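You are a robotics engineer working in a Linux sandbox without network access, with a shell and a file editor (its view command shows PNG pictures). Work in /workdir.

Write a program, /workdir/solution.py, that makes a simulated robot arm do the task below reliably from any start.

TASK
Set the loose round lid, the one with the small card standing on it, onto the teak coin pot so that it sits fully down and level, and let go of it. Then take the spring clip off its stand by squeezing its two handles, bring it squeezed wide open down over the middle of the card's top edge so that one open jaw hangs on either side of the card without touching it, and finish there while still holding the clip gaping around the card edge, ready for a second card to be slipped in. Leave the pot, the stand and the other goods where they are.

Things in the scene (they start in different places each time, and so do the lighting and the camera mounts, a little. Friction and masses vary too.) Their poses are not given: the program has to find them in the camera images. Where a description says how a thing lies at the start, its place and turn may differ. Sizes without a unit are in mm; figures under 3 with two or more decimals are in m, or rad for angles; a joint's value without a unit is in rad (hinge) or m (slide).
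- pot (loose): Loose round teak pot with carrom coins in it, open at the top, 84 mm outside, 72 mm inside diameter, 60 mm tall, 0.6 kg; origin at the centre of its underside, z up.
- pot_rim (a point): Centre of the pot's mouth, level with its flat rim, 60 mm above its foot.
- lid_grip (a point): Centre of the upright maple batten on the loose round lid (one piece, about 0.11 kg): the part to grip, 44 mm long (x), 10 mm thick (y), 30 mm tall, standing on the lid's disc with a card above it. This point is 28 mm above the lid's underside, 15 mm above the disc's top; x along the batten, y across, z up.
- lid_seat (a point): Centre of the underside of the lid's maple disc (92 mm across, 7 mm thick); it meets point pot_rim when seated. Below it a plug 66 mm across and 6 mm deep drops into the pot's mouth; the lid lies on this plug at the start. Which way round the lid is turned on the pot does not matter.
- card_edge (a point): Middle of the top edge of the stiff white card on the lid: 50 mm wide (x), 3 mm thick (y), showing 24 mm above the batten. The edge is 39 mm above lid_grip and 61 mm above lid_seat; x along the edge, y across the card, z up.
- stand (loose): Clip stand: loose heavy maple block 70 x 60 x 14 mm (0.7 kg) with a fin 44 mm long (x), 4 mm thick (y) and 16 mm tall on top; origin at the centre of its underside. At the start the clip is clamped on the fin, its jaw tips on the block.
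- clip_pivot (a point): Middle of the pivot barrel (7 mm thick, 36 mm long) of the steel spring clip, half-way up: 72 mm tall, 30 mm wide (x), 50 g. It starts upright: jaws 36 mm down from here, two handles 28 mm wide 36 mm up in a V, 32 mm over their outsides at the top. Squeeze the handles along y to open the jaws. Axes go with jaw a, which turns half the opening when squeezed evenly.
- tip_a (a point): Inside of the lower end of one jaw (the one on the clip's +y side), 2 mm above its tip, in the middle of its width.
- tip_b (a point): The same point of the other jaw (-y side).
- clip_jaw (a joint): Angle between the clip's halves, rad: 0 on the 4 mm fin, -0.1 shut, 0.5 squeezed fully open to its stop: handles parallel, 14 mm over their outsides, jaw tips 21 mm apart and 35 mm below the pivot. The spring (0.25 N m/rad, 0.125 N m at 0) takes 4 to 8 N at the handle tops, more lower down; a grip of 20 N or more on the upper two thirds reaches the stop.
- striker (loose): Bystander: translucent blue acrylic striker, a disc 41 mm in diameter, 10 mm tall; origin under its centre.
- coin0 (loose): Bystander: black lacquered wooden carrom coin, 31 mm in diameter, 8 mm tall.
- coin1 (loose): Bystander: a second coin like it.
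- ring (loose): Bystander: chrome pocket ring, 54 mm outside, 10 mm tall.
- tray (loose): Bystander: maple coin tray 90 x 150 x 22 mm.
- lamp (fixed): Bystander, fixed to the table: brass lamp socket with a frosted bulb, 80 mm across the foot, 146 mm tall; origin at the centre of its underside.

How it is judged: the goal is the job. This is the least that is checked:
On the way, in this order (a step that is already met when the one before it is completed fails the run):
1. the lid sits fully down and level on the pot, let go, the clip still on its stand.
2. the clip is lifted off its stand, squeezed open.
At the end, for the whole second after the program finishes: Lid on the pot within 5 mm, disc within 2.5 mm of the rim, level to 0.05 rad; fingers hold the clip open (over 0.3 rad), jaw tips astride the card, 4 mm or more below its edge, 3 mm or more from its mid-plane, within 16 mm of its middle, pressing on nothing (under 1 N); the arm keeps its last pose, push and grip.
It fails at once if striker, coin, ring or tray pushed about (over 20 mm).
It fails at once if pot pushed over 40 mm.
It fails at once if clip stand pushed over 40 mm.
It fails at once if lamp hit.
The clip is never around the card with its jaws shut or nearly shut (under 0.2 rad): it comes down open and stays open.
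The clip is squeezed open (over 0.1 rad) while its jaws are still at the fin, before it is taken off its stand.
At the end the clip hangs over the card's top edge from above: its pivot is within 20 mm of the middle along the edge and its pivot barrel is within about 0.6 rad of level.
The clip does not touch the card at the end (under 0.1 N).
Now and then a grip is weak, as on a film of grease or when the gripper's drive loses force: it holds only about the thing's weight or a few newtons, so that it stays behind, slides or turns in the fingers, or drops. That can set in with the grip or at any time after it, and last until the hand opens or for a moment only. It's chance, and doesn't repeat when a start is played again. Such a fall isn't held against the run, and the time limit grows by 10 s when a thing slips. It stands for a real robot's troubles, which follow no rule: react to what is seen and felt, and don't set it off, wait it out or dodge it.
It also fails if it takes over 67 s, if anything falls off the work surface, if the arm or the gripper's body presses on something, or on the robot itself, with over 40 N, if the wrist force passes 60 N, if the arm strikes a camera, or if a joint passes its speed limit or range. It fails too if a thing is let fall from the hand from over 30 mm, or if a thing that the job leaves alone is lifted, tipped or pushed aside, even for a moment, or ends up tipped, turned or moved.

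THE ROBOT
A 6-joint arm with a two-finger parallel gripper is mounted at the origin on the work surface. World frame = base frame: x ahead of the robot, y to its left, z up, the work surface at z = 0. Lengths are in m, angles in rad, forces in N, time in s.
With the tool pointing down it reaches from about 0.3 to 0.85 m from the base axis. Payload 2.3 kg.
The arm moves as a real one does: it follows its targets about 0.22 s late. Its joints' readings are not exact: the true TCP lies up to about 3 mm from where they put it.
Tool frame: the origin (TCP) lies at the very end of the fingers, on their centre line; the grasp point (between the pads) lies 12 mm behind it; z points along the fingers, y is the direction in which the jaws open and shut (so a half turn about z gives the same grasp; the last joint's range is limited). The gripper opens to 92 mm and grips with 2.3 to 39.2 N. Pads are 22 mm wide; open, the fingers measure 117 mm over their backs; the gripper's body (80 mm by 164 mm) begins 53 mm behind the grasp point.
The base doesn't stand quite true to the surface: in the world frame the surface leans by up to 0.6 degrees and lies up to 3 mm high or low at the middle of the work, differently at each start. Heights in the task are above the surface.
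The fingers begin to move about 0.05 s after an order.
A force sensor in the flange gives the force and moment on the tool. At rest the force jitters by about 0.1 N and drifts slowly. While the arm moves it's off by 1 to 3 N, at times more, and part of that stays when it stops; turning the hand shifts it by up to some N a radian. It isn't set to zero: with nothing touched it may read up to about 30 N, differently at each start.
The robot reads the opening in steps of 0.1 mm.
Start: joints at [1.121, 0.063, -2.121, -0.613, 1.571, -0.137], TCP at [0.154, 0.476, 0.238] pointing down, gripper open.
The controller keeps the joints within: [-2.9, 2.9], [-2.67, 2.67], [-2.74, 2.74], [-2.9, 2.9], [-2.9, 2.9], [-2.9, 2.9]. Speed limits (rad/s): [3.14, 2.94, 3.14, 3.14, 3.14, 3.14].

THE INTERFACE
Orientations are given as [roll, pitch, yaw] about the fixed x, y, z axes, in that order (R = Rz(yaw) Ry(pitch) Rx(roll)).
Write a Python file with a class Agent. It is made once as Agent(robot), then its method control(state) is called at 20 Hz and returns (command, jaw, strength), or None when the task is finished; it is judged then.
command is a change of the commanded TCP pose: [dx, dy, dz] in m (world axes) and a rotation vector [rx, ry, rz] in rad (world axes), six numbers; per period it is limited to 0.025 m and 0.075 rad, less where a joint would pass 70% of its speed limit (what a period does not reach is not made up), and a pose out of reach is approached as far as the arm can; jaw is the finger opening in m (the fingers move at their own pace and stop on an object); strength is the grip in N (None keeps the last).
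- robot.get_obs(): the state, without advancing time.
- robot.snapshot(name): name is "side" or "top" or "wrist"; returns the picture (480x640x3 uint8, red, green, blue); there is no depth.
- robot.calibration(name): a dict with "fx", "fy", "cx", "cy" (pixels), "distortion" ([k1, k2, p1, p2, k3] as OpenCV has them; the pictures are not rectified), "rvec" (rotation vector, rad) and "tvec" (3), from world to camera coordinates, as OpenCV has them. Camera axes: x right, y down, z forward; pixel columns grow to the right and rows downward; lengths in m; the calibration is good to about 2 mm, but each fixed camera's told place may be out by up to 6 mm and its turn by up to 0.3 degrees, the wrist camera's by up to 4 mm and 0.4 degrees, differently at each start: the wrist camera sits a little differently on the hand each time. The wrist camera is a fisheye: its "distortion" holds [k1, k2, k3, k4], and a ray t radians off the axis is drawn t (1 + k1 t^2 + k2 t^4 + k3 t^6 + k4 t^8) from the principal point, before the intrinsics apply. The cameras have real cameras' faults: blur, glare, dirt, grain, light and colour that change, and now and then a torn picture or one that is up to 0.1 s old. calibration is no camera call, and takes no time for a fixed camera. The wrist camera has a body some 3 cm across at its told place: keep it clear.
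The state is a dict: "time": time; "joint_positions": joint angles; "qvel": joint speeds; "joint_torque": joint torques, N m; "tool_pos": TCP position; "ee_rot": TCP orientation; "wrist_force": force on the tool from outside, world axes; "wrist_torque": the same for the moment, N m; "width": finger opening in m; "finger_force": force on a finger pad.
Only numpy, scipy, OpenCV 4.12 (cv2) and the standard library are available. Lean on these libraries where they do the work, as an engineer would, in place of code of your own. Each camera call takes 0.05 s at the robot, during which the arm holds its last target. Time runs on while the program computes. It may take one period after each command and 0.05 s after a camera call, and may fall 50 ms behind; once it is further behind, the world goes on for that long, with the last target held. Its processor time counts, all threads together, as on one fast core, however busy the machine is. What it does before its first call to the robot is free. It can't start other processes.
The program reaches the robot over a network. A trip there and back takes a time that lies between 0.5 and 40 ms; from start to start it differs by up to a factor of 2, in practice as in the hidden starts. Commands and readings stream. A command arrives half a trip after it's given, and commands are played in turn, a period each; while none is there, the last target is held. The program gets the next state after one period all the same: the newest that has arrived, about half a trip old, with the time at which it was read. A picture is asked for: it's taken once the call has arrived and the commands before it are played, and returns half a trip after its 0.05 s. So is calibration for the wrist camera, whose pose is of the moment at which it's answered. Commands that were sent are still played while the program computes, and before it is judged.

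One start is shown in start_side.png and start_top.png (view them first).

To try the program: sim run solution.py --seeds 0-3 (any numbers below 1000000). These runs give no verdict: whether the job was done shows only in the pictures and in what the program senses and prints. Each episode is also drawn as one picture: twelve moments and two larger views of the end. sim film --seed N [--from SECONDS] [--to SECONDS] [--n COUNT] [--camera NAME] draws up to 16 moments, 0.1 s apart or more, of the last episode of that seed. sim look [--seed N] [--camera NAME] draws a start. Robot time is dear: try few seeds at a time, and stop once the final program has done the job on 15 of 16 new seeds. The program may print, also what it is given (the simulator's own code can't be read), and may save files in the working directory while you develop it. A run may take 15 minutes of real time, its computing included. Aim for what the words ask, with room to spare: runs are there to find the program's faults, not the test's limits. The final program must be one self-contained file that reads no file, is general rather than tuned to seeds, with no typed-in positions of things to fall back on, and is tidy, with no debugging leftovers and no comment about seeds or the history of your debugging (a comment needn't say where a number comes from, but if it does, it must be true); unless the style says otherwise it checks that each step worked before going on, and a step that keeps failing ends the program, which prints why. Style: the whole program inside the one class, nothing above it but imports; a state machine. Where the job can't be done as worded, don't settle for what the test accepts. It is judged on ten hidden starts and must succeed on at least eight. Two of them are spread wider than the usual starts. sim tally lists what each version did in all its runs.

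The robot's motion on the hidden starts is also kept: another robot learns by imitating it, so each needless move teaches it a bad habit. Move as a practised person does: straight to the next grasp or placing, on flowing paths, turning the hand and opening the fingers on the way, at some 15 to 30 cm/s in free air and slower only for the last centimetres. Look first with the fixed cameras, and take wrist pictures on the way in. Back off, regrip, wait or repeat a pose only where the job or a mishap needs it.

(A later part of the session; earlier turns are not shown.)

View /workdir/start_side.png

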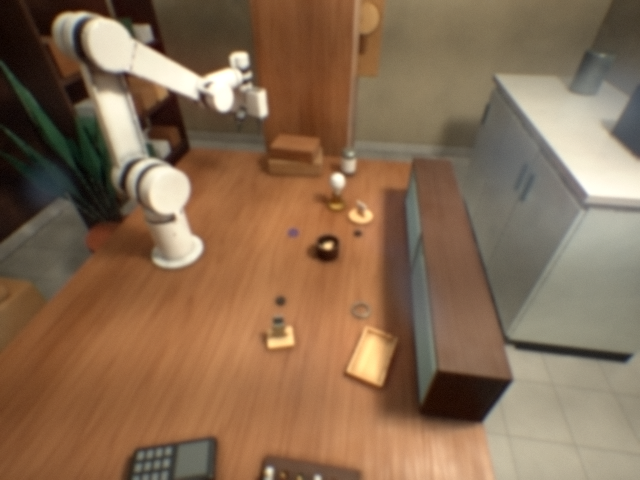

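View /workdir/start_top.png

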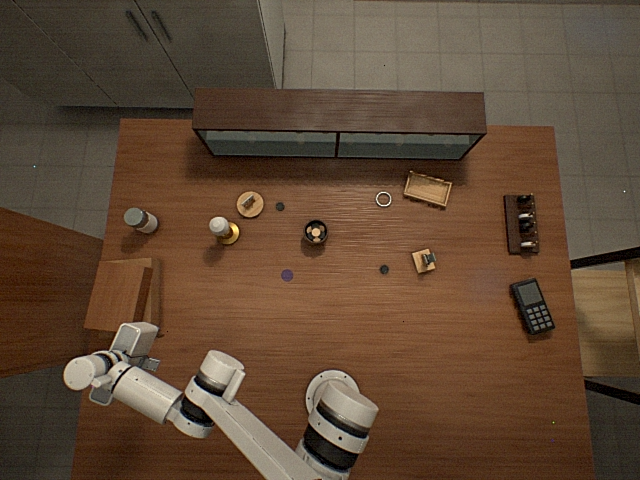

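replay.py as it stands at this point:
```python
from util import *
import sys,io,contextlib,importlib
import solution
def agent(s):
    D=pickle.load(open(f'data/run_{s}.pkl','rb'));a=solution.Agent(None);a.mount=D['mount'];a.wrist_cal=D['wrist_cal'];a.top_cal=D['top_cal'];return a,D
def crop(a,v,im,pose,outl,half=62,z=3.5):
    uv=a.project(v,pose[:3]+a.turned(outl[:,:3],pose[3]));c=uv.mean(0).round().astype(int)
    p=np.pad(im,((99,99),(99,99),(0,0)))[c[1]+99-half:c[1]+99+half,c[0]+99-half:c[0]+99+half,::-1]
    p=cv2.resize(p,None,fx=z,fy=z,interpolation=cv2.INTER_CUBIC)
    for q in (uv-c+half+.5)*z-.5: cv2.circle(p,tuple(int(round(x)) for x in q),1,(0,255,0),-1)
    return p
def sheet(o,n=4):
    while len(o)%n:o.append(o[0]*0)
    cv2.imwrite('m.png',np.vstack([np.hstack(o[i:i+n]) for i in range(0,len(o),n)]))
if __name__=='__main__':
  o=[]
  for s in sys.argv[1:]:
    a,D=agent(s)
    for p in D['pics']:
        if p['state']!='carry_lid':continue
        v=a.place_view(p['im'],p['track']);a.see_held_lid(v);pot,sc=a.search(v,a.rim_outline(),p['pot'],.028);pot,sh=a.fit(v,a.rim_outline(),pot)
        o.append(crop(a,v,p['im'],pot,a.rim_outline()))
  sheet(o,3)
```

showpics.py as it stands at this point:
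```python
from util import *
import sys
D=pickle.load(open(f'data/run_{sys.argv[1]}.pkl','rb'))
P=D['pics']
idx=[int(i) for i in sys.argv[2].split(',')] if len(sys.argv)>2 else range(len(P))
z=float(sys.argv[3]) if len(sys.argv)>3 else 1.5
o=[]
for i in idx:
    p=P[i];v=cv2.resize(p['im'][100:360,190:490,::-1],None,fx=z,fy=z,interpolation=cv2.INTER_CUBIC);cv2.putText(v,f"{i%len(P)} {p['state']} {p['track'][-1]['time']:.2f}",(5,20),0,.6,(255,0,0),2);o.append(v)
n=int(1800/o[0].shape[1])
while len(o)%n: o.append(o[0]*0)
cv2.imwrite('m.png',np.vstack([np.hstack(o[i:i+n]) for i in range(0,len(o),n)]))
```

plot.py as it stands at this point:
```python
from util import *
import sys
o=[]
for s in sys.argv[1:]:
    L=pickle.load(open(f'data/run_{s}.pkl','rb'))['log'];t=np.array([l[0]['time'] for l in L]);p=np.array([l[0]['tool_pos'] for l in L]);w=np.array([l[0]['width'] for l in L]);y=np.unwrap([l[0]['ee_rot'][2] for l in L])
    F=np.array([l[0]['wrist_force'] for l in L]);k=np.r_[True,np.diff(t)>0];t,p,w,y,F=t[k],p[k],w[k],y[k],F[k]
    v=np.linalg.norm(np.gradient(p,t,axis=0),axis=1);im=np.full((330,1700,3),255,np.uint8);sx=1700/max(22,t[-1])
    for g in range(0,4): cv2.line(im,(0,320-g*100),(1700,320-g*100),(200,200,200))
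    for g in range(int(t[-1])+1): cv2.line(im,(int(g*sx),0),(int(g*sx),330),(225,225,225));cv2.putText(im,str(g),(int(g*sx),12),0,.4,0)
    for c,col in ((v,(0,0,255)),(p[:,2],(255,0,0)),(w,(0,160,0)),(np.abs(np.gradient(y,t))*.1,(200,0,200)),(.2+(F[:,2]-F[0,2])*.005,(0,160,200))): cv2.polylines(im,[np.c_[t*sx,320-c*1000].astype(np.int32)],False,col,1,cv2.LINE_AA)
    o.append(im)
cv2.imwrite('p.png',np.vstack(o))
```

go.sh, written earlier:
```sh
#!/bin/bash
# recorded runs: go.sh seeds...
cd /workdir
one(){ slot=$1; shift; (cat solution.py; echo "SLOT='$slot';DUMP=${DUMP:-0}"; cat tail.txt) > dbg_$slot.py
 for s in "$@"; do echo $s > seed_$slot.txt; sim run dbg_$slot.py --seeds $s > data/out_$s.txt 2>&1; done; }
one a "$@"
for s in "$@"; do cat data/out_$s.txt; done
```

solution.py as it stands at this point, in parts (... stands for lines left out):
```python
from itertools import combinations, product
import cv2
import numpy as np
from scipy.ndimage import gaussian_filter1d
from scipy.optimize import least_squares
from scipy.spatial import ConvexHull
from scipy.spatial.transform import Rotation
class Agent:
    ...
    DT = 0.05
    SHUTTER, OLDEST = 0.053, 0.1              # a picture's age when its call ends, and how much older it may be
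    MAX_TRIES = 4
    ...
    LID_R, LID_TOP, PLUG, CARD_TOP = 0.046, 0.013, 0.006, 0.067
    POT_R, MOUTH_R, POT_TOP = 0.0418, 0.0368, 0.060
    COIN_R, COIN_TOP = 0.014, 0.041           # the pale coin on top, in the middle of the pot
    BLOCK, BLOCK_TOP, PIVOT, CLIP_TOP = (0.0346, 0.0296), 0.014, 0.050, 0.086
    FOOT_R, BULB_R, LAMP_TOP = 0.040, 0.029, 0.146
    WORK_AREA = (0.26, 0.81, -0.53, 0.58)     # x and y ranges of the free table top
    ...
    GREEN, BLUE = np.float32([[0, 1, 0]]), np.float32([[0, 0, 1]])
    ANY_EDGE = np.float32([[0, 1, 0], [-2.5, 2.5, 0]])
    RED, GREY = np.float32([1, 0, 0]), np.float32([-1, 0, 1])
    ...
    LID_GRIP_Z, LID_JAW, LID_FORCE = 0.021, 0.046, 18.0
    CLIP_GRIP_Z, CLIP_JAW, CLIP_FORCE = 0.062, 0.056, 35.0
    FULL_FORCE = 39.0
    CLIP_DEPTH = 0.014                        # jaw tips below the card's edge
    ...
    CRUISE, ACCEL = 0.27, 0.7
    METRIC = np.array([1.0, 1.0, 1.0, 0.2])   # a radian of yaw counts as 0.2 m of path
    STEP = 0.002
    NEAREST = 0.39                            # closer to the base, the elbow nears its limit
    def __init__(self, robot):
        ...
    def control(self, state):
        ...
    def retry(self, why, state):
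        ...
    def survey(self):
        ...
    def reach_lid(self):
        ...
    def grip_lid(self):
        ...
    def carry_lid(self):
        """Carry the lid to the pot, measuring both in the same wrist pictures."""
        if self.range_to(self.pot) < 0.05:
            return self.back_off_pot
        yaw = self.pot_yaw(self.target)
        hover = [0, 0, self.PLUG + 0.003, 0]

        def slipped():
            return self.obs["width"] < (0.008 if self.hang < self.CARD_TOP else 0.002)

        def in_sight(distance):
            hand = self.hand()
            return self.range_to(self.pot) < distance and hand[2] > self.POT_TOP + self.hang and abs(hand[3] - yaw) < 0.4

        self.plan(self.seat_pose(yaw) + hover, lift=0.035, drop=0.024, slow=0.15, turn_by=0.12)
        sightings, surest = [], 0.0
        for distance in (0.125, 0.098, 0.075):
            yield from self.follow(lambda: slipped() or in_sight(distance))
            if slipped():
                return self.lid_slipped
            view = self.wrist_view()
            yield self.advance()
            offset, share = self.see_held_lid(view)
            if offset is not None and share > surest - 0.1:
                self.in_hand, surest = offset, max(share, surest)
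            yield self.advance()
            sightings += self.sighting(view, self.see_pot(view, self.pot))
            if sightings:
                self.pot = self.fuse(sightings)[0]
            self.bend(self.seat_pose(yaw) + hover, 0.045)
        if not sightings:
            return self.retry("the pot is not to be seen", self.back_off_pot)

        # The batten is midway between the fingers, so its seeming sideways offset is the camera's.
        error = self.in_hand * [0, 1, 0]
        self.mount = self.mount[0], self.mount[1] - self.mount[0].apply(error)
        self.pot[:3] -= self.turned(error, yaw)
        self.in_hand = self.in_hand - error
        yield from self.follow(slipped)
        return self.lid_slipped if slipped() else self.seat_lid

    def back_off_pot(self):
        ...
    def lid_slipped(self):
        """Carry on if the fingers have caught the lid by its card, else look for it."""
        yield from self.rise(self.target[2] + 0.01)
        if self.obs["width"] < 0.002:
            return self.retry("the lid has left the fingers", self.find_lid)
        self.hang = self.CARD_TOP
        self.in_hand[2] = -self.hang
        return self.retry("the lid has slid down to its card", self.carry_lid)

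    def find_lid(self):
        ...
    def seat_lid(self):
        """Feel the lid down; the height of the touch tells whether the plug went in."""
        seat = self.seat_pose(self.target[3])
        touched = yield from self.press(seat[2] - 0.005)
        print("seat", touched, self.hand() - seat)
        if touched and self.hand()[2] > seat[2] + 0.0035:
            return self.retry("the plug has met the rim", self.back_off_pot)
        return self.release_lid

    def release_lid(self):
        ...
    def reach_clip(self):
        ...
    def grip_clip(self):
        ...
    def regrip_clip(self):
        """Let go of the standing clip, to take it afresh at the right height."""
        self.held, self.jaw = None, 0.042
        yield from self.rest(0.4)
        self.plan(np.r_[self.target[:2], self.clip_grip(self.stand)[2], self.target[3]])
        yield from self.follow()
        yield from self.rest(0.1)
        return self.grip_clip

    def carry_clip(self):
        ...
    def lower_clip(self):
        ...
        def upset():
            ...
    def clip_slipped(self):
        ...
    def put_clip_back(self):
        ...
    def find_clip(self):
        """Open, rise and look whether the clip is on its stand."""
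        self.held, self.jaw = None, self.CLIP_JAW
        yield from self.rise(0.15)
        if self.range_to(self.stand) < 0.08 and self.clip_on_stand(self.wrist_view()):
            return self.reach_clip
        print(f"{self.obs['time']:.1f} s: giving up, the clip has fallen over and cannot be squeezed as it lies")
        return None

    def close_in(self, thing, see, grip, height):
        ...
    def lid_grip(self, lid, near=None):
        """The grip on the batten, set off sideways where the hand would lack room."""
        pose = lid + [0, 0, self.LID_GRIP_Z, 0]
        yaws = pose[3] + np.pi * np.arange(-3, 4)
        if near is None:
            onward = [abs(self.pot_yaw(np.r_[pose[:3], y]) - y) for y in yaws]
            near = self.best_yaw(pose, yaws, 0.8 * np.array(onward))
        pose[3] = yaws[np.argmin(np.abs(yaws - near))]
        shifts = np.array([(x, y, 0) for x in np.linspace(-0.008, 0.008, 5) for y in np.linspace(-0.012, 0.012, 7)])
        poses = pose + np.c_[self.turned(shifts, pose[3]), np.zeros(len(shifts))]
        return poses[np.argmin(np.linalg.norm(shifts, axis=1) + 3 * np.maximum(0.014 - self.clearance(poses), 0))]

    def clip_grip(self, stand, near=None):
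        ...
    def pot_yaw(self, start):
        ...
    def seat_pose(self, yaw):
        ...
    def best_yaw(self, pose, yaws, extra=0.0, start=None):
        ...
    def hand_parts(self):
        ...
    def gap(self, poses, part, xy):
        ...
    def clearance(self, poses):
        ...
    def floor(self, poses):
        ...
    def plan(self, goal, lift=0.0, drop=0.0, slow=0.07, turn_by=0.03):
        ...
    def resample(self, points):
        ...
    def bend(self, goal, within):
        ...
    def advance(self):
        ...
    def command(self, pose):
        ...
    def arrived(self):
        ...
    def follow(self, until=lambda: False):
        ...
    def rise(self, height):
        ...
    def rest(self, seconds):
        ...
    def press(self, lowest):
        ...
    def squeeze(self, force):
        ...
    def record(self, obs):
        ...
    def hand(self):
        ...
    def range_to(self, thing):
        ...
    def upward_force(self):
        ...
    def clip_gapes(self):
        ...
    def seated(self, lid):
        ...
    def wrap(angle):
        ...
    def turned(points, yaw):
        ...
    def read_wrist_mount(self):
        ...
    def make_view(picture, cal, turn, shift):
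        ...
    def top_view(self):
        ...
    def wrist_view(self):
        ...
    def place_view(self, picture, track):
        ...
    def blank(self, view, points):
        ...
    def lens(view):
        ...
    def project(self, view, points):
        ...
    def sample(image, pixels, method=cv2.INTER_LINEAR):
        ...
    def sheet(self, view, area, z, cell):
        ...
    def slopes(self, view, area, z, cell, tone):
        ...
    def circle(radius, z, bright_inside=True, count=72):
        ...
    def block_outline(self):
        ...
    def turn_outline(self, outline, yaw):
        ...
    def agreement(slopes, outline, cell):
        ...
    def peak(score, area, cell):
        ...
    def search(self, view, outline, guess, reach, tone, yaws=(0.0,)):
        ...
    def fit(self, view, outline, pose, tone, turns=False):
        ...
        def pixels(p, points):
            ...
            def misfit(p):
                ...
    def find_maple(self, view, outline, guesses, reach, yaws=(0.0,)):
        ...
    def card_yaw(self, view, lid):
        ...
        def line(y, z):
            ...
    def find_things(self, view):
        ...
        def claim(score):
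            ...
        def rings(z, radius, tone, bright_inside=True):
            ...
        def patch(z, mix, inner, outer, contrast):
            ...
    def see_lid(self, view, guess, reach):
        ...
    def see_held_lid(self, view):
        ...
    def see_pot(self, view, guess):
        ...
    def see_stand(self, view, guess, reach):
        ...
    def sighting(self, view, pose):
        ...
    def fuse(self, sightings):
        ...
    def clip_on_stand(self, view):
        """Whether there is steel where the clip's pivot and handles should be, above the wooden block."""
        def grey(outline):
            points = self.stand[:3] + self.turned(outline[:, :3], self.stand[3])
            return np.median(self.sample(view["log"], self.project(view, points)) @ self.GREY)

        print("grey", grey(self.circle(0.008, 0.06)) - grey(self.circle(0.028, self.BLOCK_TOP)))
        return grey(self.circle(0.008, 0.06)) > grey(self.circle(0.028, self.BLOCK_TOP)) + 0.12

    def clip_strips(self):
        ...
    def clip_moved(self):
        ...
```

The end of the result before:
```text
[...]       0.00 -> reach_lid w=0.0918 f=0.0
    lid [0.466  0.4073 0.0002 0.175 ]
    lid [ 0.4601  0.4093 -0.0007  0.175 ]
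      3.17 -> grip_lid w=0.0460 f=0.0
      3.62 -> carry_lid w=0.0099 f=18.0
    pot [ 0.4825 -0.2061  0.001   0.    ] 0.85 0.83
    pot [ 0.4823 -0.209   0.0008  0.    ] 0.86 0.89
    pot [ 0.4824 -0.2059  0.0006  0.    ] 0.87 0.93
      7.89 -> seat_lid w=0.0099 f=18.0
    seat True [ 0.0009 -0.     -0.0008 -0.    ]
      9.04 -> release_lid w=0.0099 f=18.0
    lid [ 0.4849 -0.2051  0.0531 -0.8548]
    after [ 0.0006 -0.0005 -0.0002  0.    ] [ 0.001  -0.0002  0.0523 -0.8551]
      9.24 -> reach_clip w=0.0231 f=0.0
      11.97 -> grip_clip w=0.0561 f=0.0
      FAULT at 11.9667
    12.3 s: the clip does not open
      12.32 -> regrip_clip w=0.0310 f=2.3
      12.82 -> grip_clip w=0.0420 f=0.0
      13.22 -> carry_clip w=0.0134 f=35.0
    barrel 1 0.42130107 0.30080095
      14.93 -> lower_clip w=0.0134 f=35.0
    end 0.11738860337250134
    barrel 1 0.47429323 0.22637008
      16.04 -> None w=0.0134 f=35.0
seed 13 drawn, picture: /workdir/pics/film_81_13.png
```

```bash
cd /workdir; python3 - <<'E'
from replay import *
for s in (1,2,3,4,5,6,7,8,9,11,12,13,21):
    a,D=agent(s);a.hang=.021;T=D['pics'][-1]['lid'];out=[]
    for p in D['pics']:
        if p['state']=='carry_lid':
            v=a.place_view(p['im'],p['track']);a.in_hand=np.array([0,0,-.022])
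            with contextlib.redirect_stdout(io.StringIO()): x=a.see_pot(v,p['pot'])
            if x is None: continue
            lag=a.sighting(v,x)[0][1][:2];out.append('%4.0f(%.0f,%.3f)'%(100*((T-[.001,0,0,0]-x)[:2]@lag)/(lag@lag),np.linalg.norm(lag)*1e3,p['track'][-1]['time']-p['track'][-2]['time']))
    print(s,*out)
E
python3 showpics.py 11 14,15,16,17,18,19,20,21 1.5; python3 plot.py 11 12 4
```

View /workdir/m.png

View /workdir/p.png

```text
1   -2(13,0.067)   71(9,0.067)   -6(8,0.067)
2   81(9,0.067)   -8(8,0.058)   27(9,0.058)
3   65(13,0.058)   49(9,0.067)   -7(8,0.058)
4   10(15,0.067)    2(9,0.058)   -5(9,0.058)
5   -8(12,0.058)    1(9,0.067)  -11(8,0.058)
6    1(9,0.067)    3(9,0.067)   -2(9,0.067)
7   -0(13,0.067)   -3(9,0.067)   59(8,0.058)
8    1(13,0.058)   -0(10,0.067)   -1(9,0.067)
9   79(12,0.067)    4(9,0.067)    1(8,0.067)
11   68(14,0.058)   47(9,0.058)   63(9,0.058)    4(3,0.067)   53(0,0.067)    7(12,0.067)
12   -4(14,0.058)   -5(10,0.058)   37(8,0.067)
13   -2(13,0.058)   31(9,0.058)   -6(8,0.058)
21  -14(12,0.058)   61(9,0.058)  -17(9,0.058)
Traceback (most recent call last):
  File "/workdir/showpics.py", line 9, in <module>
    p=P[i];v=cv2.resize(p['im'][100:360,190:490,::-1],None,fx=z,fy=z,interpolation=cv2.INTER_CUBIC);cv2.putText(v,f"{i%len(P)} {p['state']} {p['track'][-1]['time']:.2f}",(5,20),0,.6,(255,0,0),2);o.append(v)
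      ~^^^
IndexError: list index out of range
```

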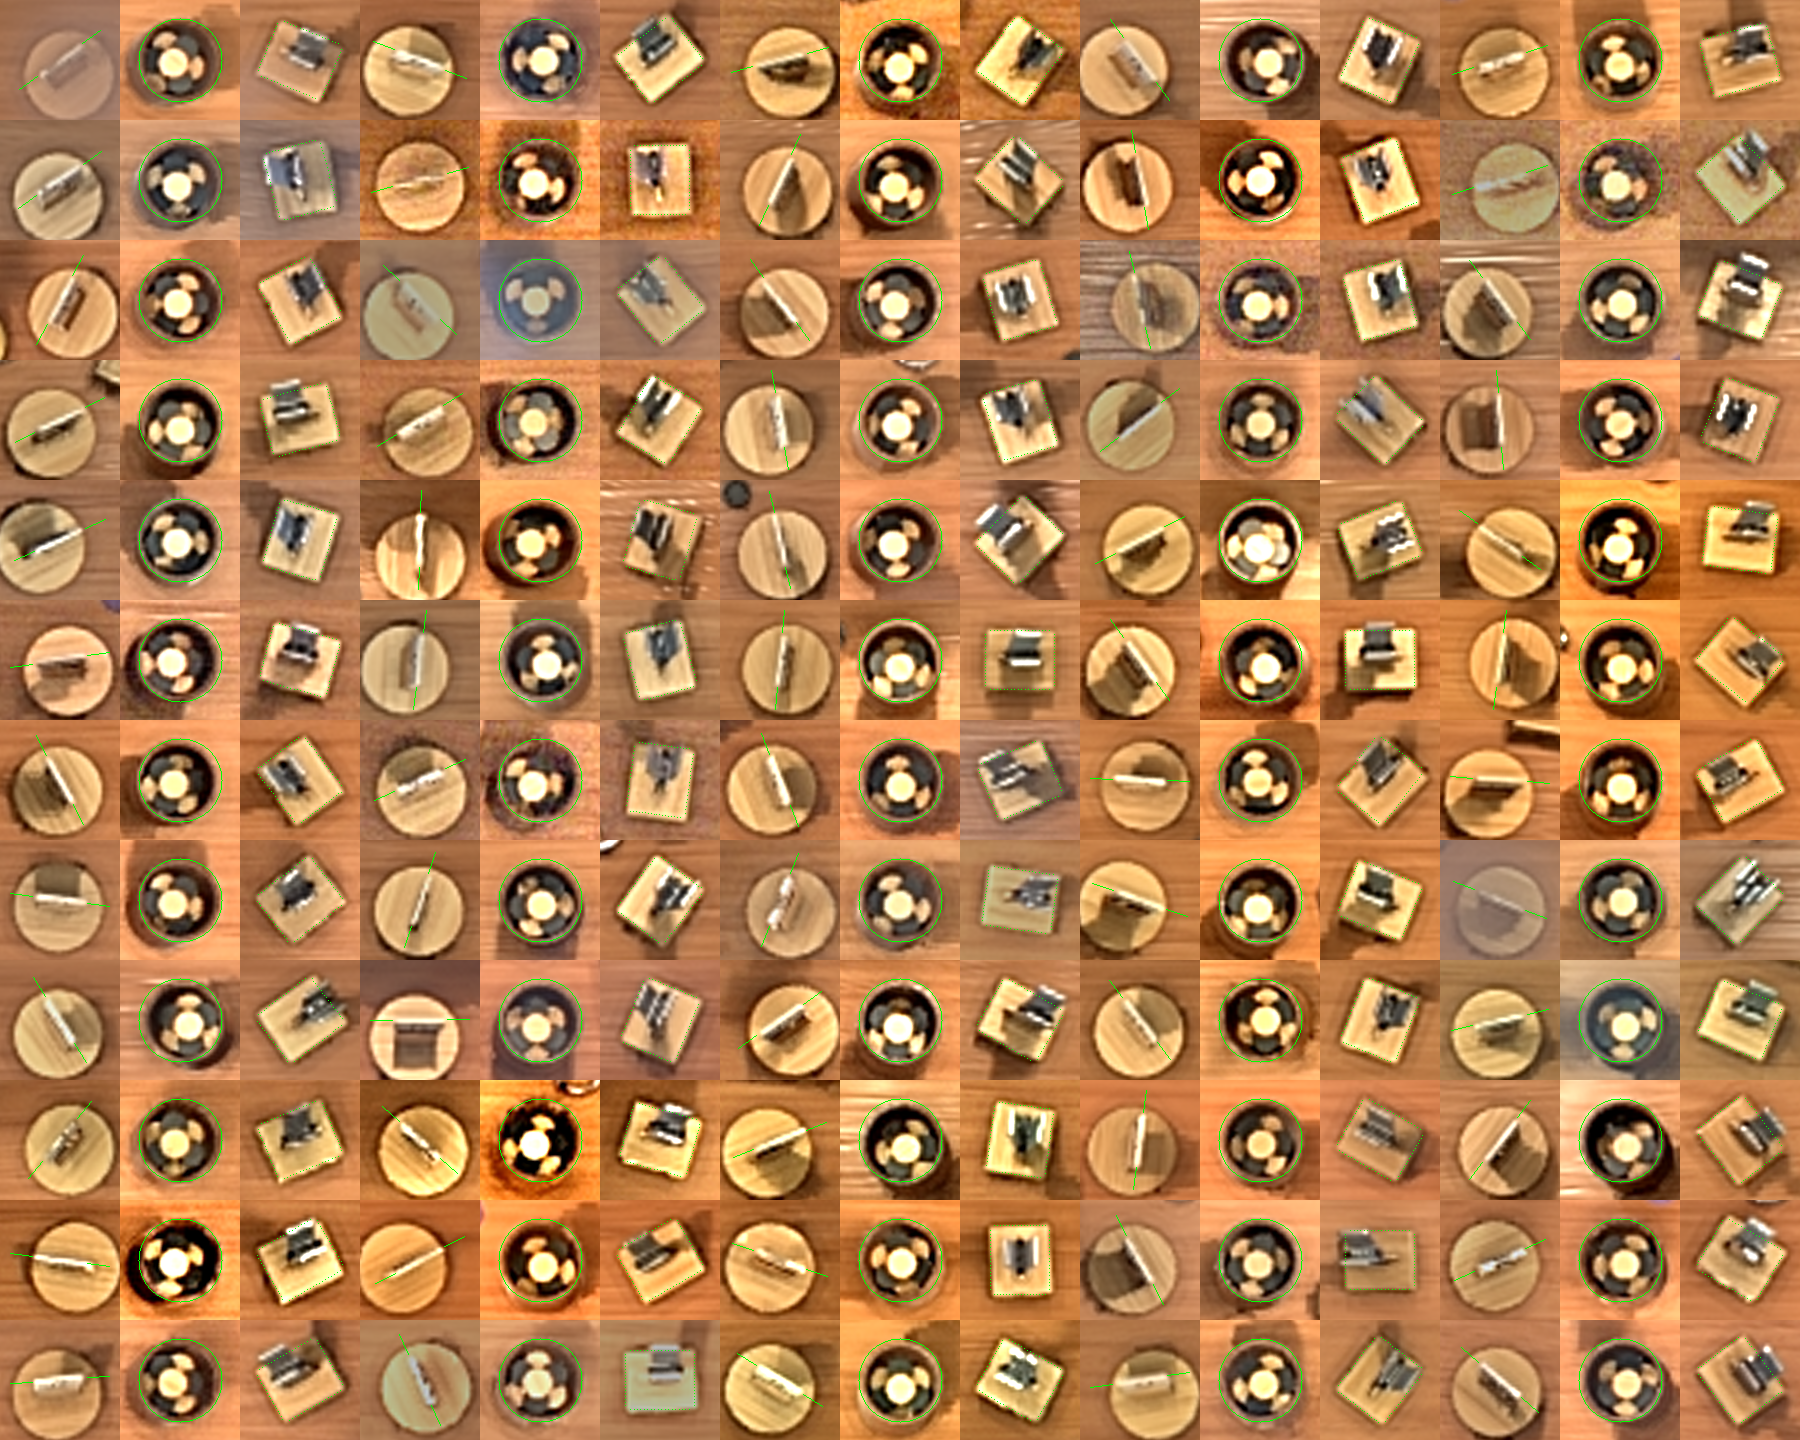

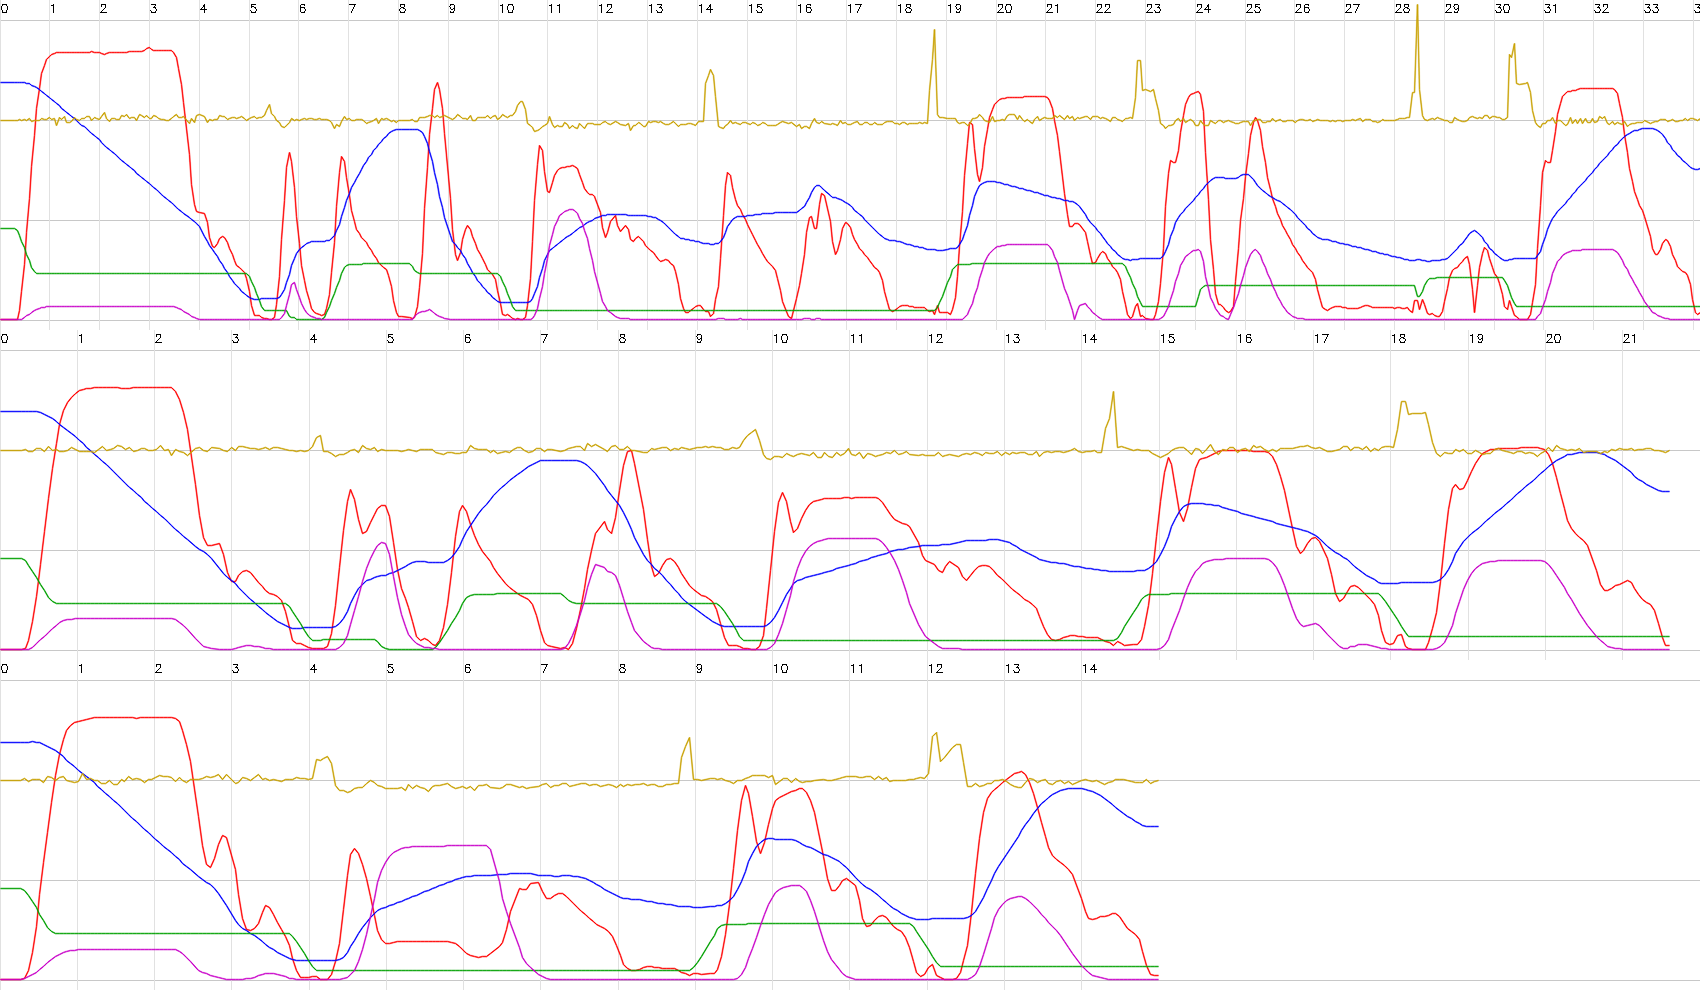

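```bash
cd /workdir; python3 - <<'E'
s=open('solution.py').read()
def rep(a,b):
    global s
    assert s.count(a)==1,(s.count(a),a)
    s=s.replace(a,b)
rep("(0.125, 0.098, 0.075)","(0.12, 0.098, 0.077, 0.058)")
rep("slow=0.15, turn_by=0.12","slow=0.12, turn_by=0.11")
rep("0.8 * np.array(onward)","1.3 * np.array(onward)")
rep("        yield from self.rise(self.target[2] + 0.01)\n","        yield from self.rest(0.3)\n")
rep('''        if touched and self.hand()[2] > seat[2] + 0.0035:
            return self.retry("the plug has met the rim", self.back_off_pot)
''','''        mishap = "the plug has met the rim"
        if touched and self.hand()[2] - seat[2] > (0.0037 if mishap in self.tries else 0.0027):
            return self.retry(mishap, self.back_off_pot)
''')
rep('''        self.plan(np.r_[self.target[:2], self.clip_grip(self.stand)[2], self.target[3]])
        yield from self.follow()
        yield from self.rest(0.1)
''','''        pose = np.r_[self.target[:2], self.clip_grip(self.stand)[2], self.target[3]]
        for step in np.linspace(self.target, pose, int(abs(pose[2] - self.target[2]) / 0.002) + 2)[1:]:
            yield self.command(step)
        yield from self.rest(0.1)
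''')
rep('''        """Open, rise and look whether the clip is on its stand."""
        self.held, self.jaw = None, self.CLIP_JAW
        yield from self.rise(0.15)
        if self.range_to(self.stand) < 0.08 and self.clip_on_stand(self.wrist_view()):
''','''        """Open, and look from above whether the clip is on its stand."""
        self.held, self.jaw = None, self.CLIP_JAW
        self.plan(self.clip_grip(self.stand) + [0, 0, 0.075, 0], lift=0.02)
        yield from self.follow()
        yield from self.rest(0.25)
        if self.clip_on_stand(self.wrist_view()):
''')
rep("self.BLOCK_TOP)) + 0.12","self.BLOCK_TOP)) + 0.06")
open('solution.py','w').write(s)
E
F='grep -v maple\|held\|ages\|^1.run\|printed\|top.\[' 
FAULT="('carry_clip',0.0,0.025,0.7)" ./go.sh 14 | $F;  DUMP=1 FAULT="('carry_lid',1.3,0.0006,0.4)" ./go.sh 15 | $F; FAULT="('carry_clip',0.25,'weak',99)" ./go.sh 16 | $F
```

```text
seed 14: ran (22.18 s, 0.09 s of it while the program computed)
  peaks (forces smoothed over 0.04 s; joint_speed as a share of its limit): {'wrist_N': 15.48, 'joint_speed': 0.24}
      0.00 -> reach_lid w=0.0918 f=0.0
    lid [ 0.5517 -0.2572  0.0036  0.665 ]
    lid [ 0.5519 -0.2591 -0.0002  0.63  ]
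      4.83 -> grip_lid w=0.0460 f=0.0
      5.28 -> carry_lid w=0.0099 f=18.0
    pot [ 0.4199  0.1516 -0.0006  0.    ] 0.9 0.63
    pot [ 0.4198  0.1516 -0.0011  0.    ] 0.92 0.81
    pot [ 0.4197  0.1523 -0.0005  0.    ] 0.91 0.77
    pot [ 0.4197  0.1522 -0.0012  0.    ] 0.91 0.84
      8.68 -> seat_lid w=0.0099 f=18.0
    seat True [ 0.0012  0.0004 -0.0018  0.0001]
      9.93 -> release_lid w=0.0099 f=18.0
    lid [0.4205 0.1524 0.052  1.2076]
    after [0.0012 0.     0.0014 0.    ] [0.0014 0.0002 0.0528 1.2076]
      10.13 -> reach_clip w=0.0230 f=0.0
      13.26 -> grip_clip w=0.0561 f=0.0
      13.76 -> carry_clip w=0.0135 f=34.9
      FAULT at 13.7583
      13.97 -> clip_slipped w=0.0207 f=3.6
    14.9 s: the clip has left the fingers
      14.87 -> find_clip w=0.0021 f=0.0
    grey 0.21790147
      15.77 -> reach_clip w=0.0561 f=0.0
      17.11 -> grip_clip w=0.0561 f=0.0
      17.61 -> carry_clip w=0.0135 f=34.9
    barrel -1 0.6669674 0.35456437
      19.72 -> lower_clip w=0.0135 f=34.9
    end 0.0972493240983221
    barrel 0 0.7497983 0.31672102
      20.82 -> None w=0.0135 f=34.9
seed 14 drawn, picture: /workdir/pics/film_82_14.png
seed 15: ran (36.32 s, 0.09 s of it while the program computed)
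  peaks (forces smoothed over 0.04 s; joint_speed as a share of its limit): {'wrist_N': 7.49, 'joint_speed': 0.3}
      0.00 -> reach_lid w=0.0918 f=0.0
    lid [ 0.5523 -0.1859 -0.0011  2.03  ]
    lid [ 0.5557 -0.1909 -0.0072  1.995 ]
      4.63 -> grip_lid w=0.0460 f=0.0
      5.08 -> carry_lid w=0.0099 f=18.0
      5.53 -> lid_slipped w=0.0030 f=1.0
    5.8 s: the lid has left the fingers
      5.83 -> find_lid w=0.0004 f=0.0
    lid None
    lid [ 0.5548 -0.1844 -0.0049  1.995 ]
      7.53 -> reach_lid w=0.0561 f=0.0
    lid [ 0.5548 -0.1844 -0.005   1.995 ]
    lid [ 0.5553 -0.1836 -0.004   1.995 ]
      9.37 -> grip_lid w=0.0460 f=0.0
      9.82 -> carry_lid w=0.0099 f=18.0
    pot [ 0.6625  0.0122 -0.0033 -0.    ] 0.7 0.75
      FAULT at 11.1333
    pot [ 0.6617  0.0111 -0.0028  0.    ] 0.67 0.85
    pot [ 0.6628  0.0124 -0.0024  0.    ] 0.66 0.93
    pot [ 0.6687  0.0209 -0.0027  0.    ] 0.69 0.91
      11.77 -> lid_slipped w=0.0026 f=18.0
    12.1 s: the lid has slid down to its card
      12.07 -> back_off_pot w=0.0026 f=18.0
      13.57 -> carry_lid w=0.0026 f=18.0
    pot [ 0.6783  0.0322 -0.003   0.    ] 0.93 0.96
    pot [ 0.678   0.0315 -0.0011 -0.    ] 0.8 0.84
    pot [ 0.677   0.0361 -0.002  -0.    ] 0.82 0.81
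    pot [ 0.6778  0.0345 -0.002   0.    ] 0.82 0.87
      15.56 -> seat_lid w=0.0026 f=18.0
    seat False [ 0.0001  0.0002 -0.0047  0.    ]
      17.11 -> release_lid w=0.0026 f=18.0
    lid [0.6802 0.0204 0.053  1.755 ]
    lid [0.6803 0.0202 0.0519 1.755 ]
    17.4 s: the lid is not seated
      17.31 -> find_lid w=0.0158 f=0.0
    lid [0.6789 0.0204 0.062  1.75  ]
      18.82 -> reach_lid w=0.0561 f=0.0
    lid [0.6788 0.0204 0.062  1.715 ]
    lid [0.6791 0.021  0.0631 1.75  ]
      20.41 -> grip_lid w=0.0460 f=0.0
      20.86 -> back_off_pot w=0.0099 f=17.9
      22.31 -> carry_lid w=0.0098 f=18.0
    pot [ 0.6784  0.0314 -0.0019 -0.    ] 0.77 0.83
    pot [ 0.6783  0.0321 -0.0012 -0.    ] 0.8 0.86
    pot [ 0.6766  0.0363 -0.0032  0.    ] 0.77 0.93
    pot [ 0.6778  0.0345 -0.0024  0.    ] 0.87 0.97
      24.20 -> seat_lid w=0.0098 f=18.0
    seat True [ 0.0007  0.0001  0.0032 -0.    ]
    25.0 s: the plug has met the rim
      25.00 -> back_off_pot w=0.0098 f=18.0
      26.45 -> carry_lid w=0.0098 f=18.0
    pot [ 0.6772  0.0318 -0.0019 -0.    ] 0.8 0.86
    pot [ 0.6771  0.0324 -0.001  -0.    ] 0.8 0.86
    pot [ 0.6771  0.0317 -0.0019  0.    ] 0.79 0.94
    pot [ 0.6772  0.0318 -0.0019  0.    ] 0.87 0.98
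      28.34 -> seat_lid w=0.0098 f=18.0
    seat True [ 0.0007  0.0001  0.002  -0.    ]
      29.24 -> release_lid w=0.0098 f=18.0
    lid [0.6779 0.0329 0.0522 1.7325]
    after [ 0.0004  0.0007 -0.001   0.    ] [0.0006 0.0009 0.0539 1.7325]
      29.44 -> reach_clip w=0.0230 f=0.0
      31.88 -> grip_clip w=0.0561 f=0.0
      32.38 -> carry_clip w=0.0134 f=34.7
    barrel 0 0.86207485 0.15924247
      33.89 -> lower_clip w=0.0134 f=34.7
    end -0.16164135056620843
    barrel 0 0.9184495 0.15567829
      34.96 -> None w=0.0134 f=34.7
seed 15 drawn, picture: /workdir/pics/film_83_15.png
seed 16: ran (23.22 s, 0.1 s of it while the program computed)
  peaks (forces smoothed over 0.04 s; joint_speed as a share of its limit): {'wrist_N': 16.0, 'joint_speed': 0.23}
      0.00 -> reach_lid w=0.0918 f=0.0
    lid [0.539  0.2096 0.0033 2.135 ]
    lid [0.5393 0.2097 0.0026 2.135 ]
      4.14 -> grip_lid w=0.0460 f=0.0
      4.59 -> carry_lid w=0.0099 f=18.0
    pot [ 0.3577 -0.2976  0.0064  0.    ] 0.84 0.78
    pot [ 0.3614 -0.2889  0.0058  0.    ] 0.87 0.88
    pot [ 0.359  -0.2949  0.0058  0.    ] 0.88 0.96
    pot [ 0.3601 -0.2918  0.0056  0.    ] 0.75 0.94
      8.34 -> seat_lid w=0.0099 f=18.0
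    seat True [ 0.0006 -0.0004 -0.0009  0.    ]
      9.49 -> release_lid w=0.0099 f=18.0
    lid [ 0.3616 -0.2892  0.0582 -1.2466]
    after [ 0.0005 -0.0006  0.0004  0.    ] [ 0.0007 -0.0005  0.0527 -1.2477]
      9.69 -> reach_clip w=0.0231 f=0.0
      13.12 -> grip_clip w=0.0561 f=0.0
      13.62 -> carry_clip w=0.0134 f=34.9
      FAULT at 13.8833
      13.93 -> clip_slipped w=0.0235 f=2.2
    14.6 s: the grip on the clip has given
      14.58 -> put_clip_back w=0.0342 f=2.3
      17.33 -> regrip_clip w=0.0342 f=2.3
      17.88 -> grip_clip w=0.0420 f=0.0
      18.28 -> carry_clip w=0.0145 f=33.3
    barrel 1 0.81292117 0.42627925
      20.74 -> lower_clip w=0.0145 f=33.1
    end 0.00029176515678130954
    barrel 1 0.7876322 0.39515692
      21.86 -> None w=0.0145 f=33.0
seed 16 drawn, picture: /workdir/pics/film_84_16.png
```

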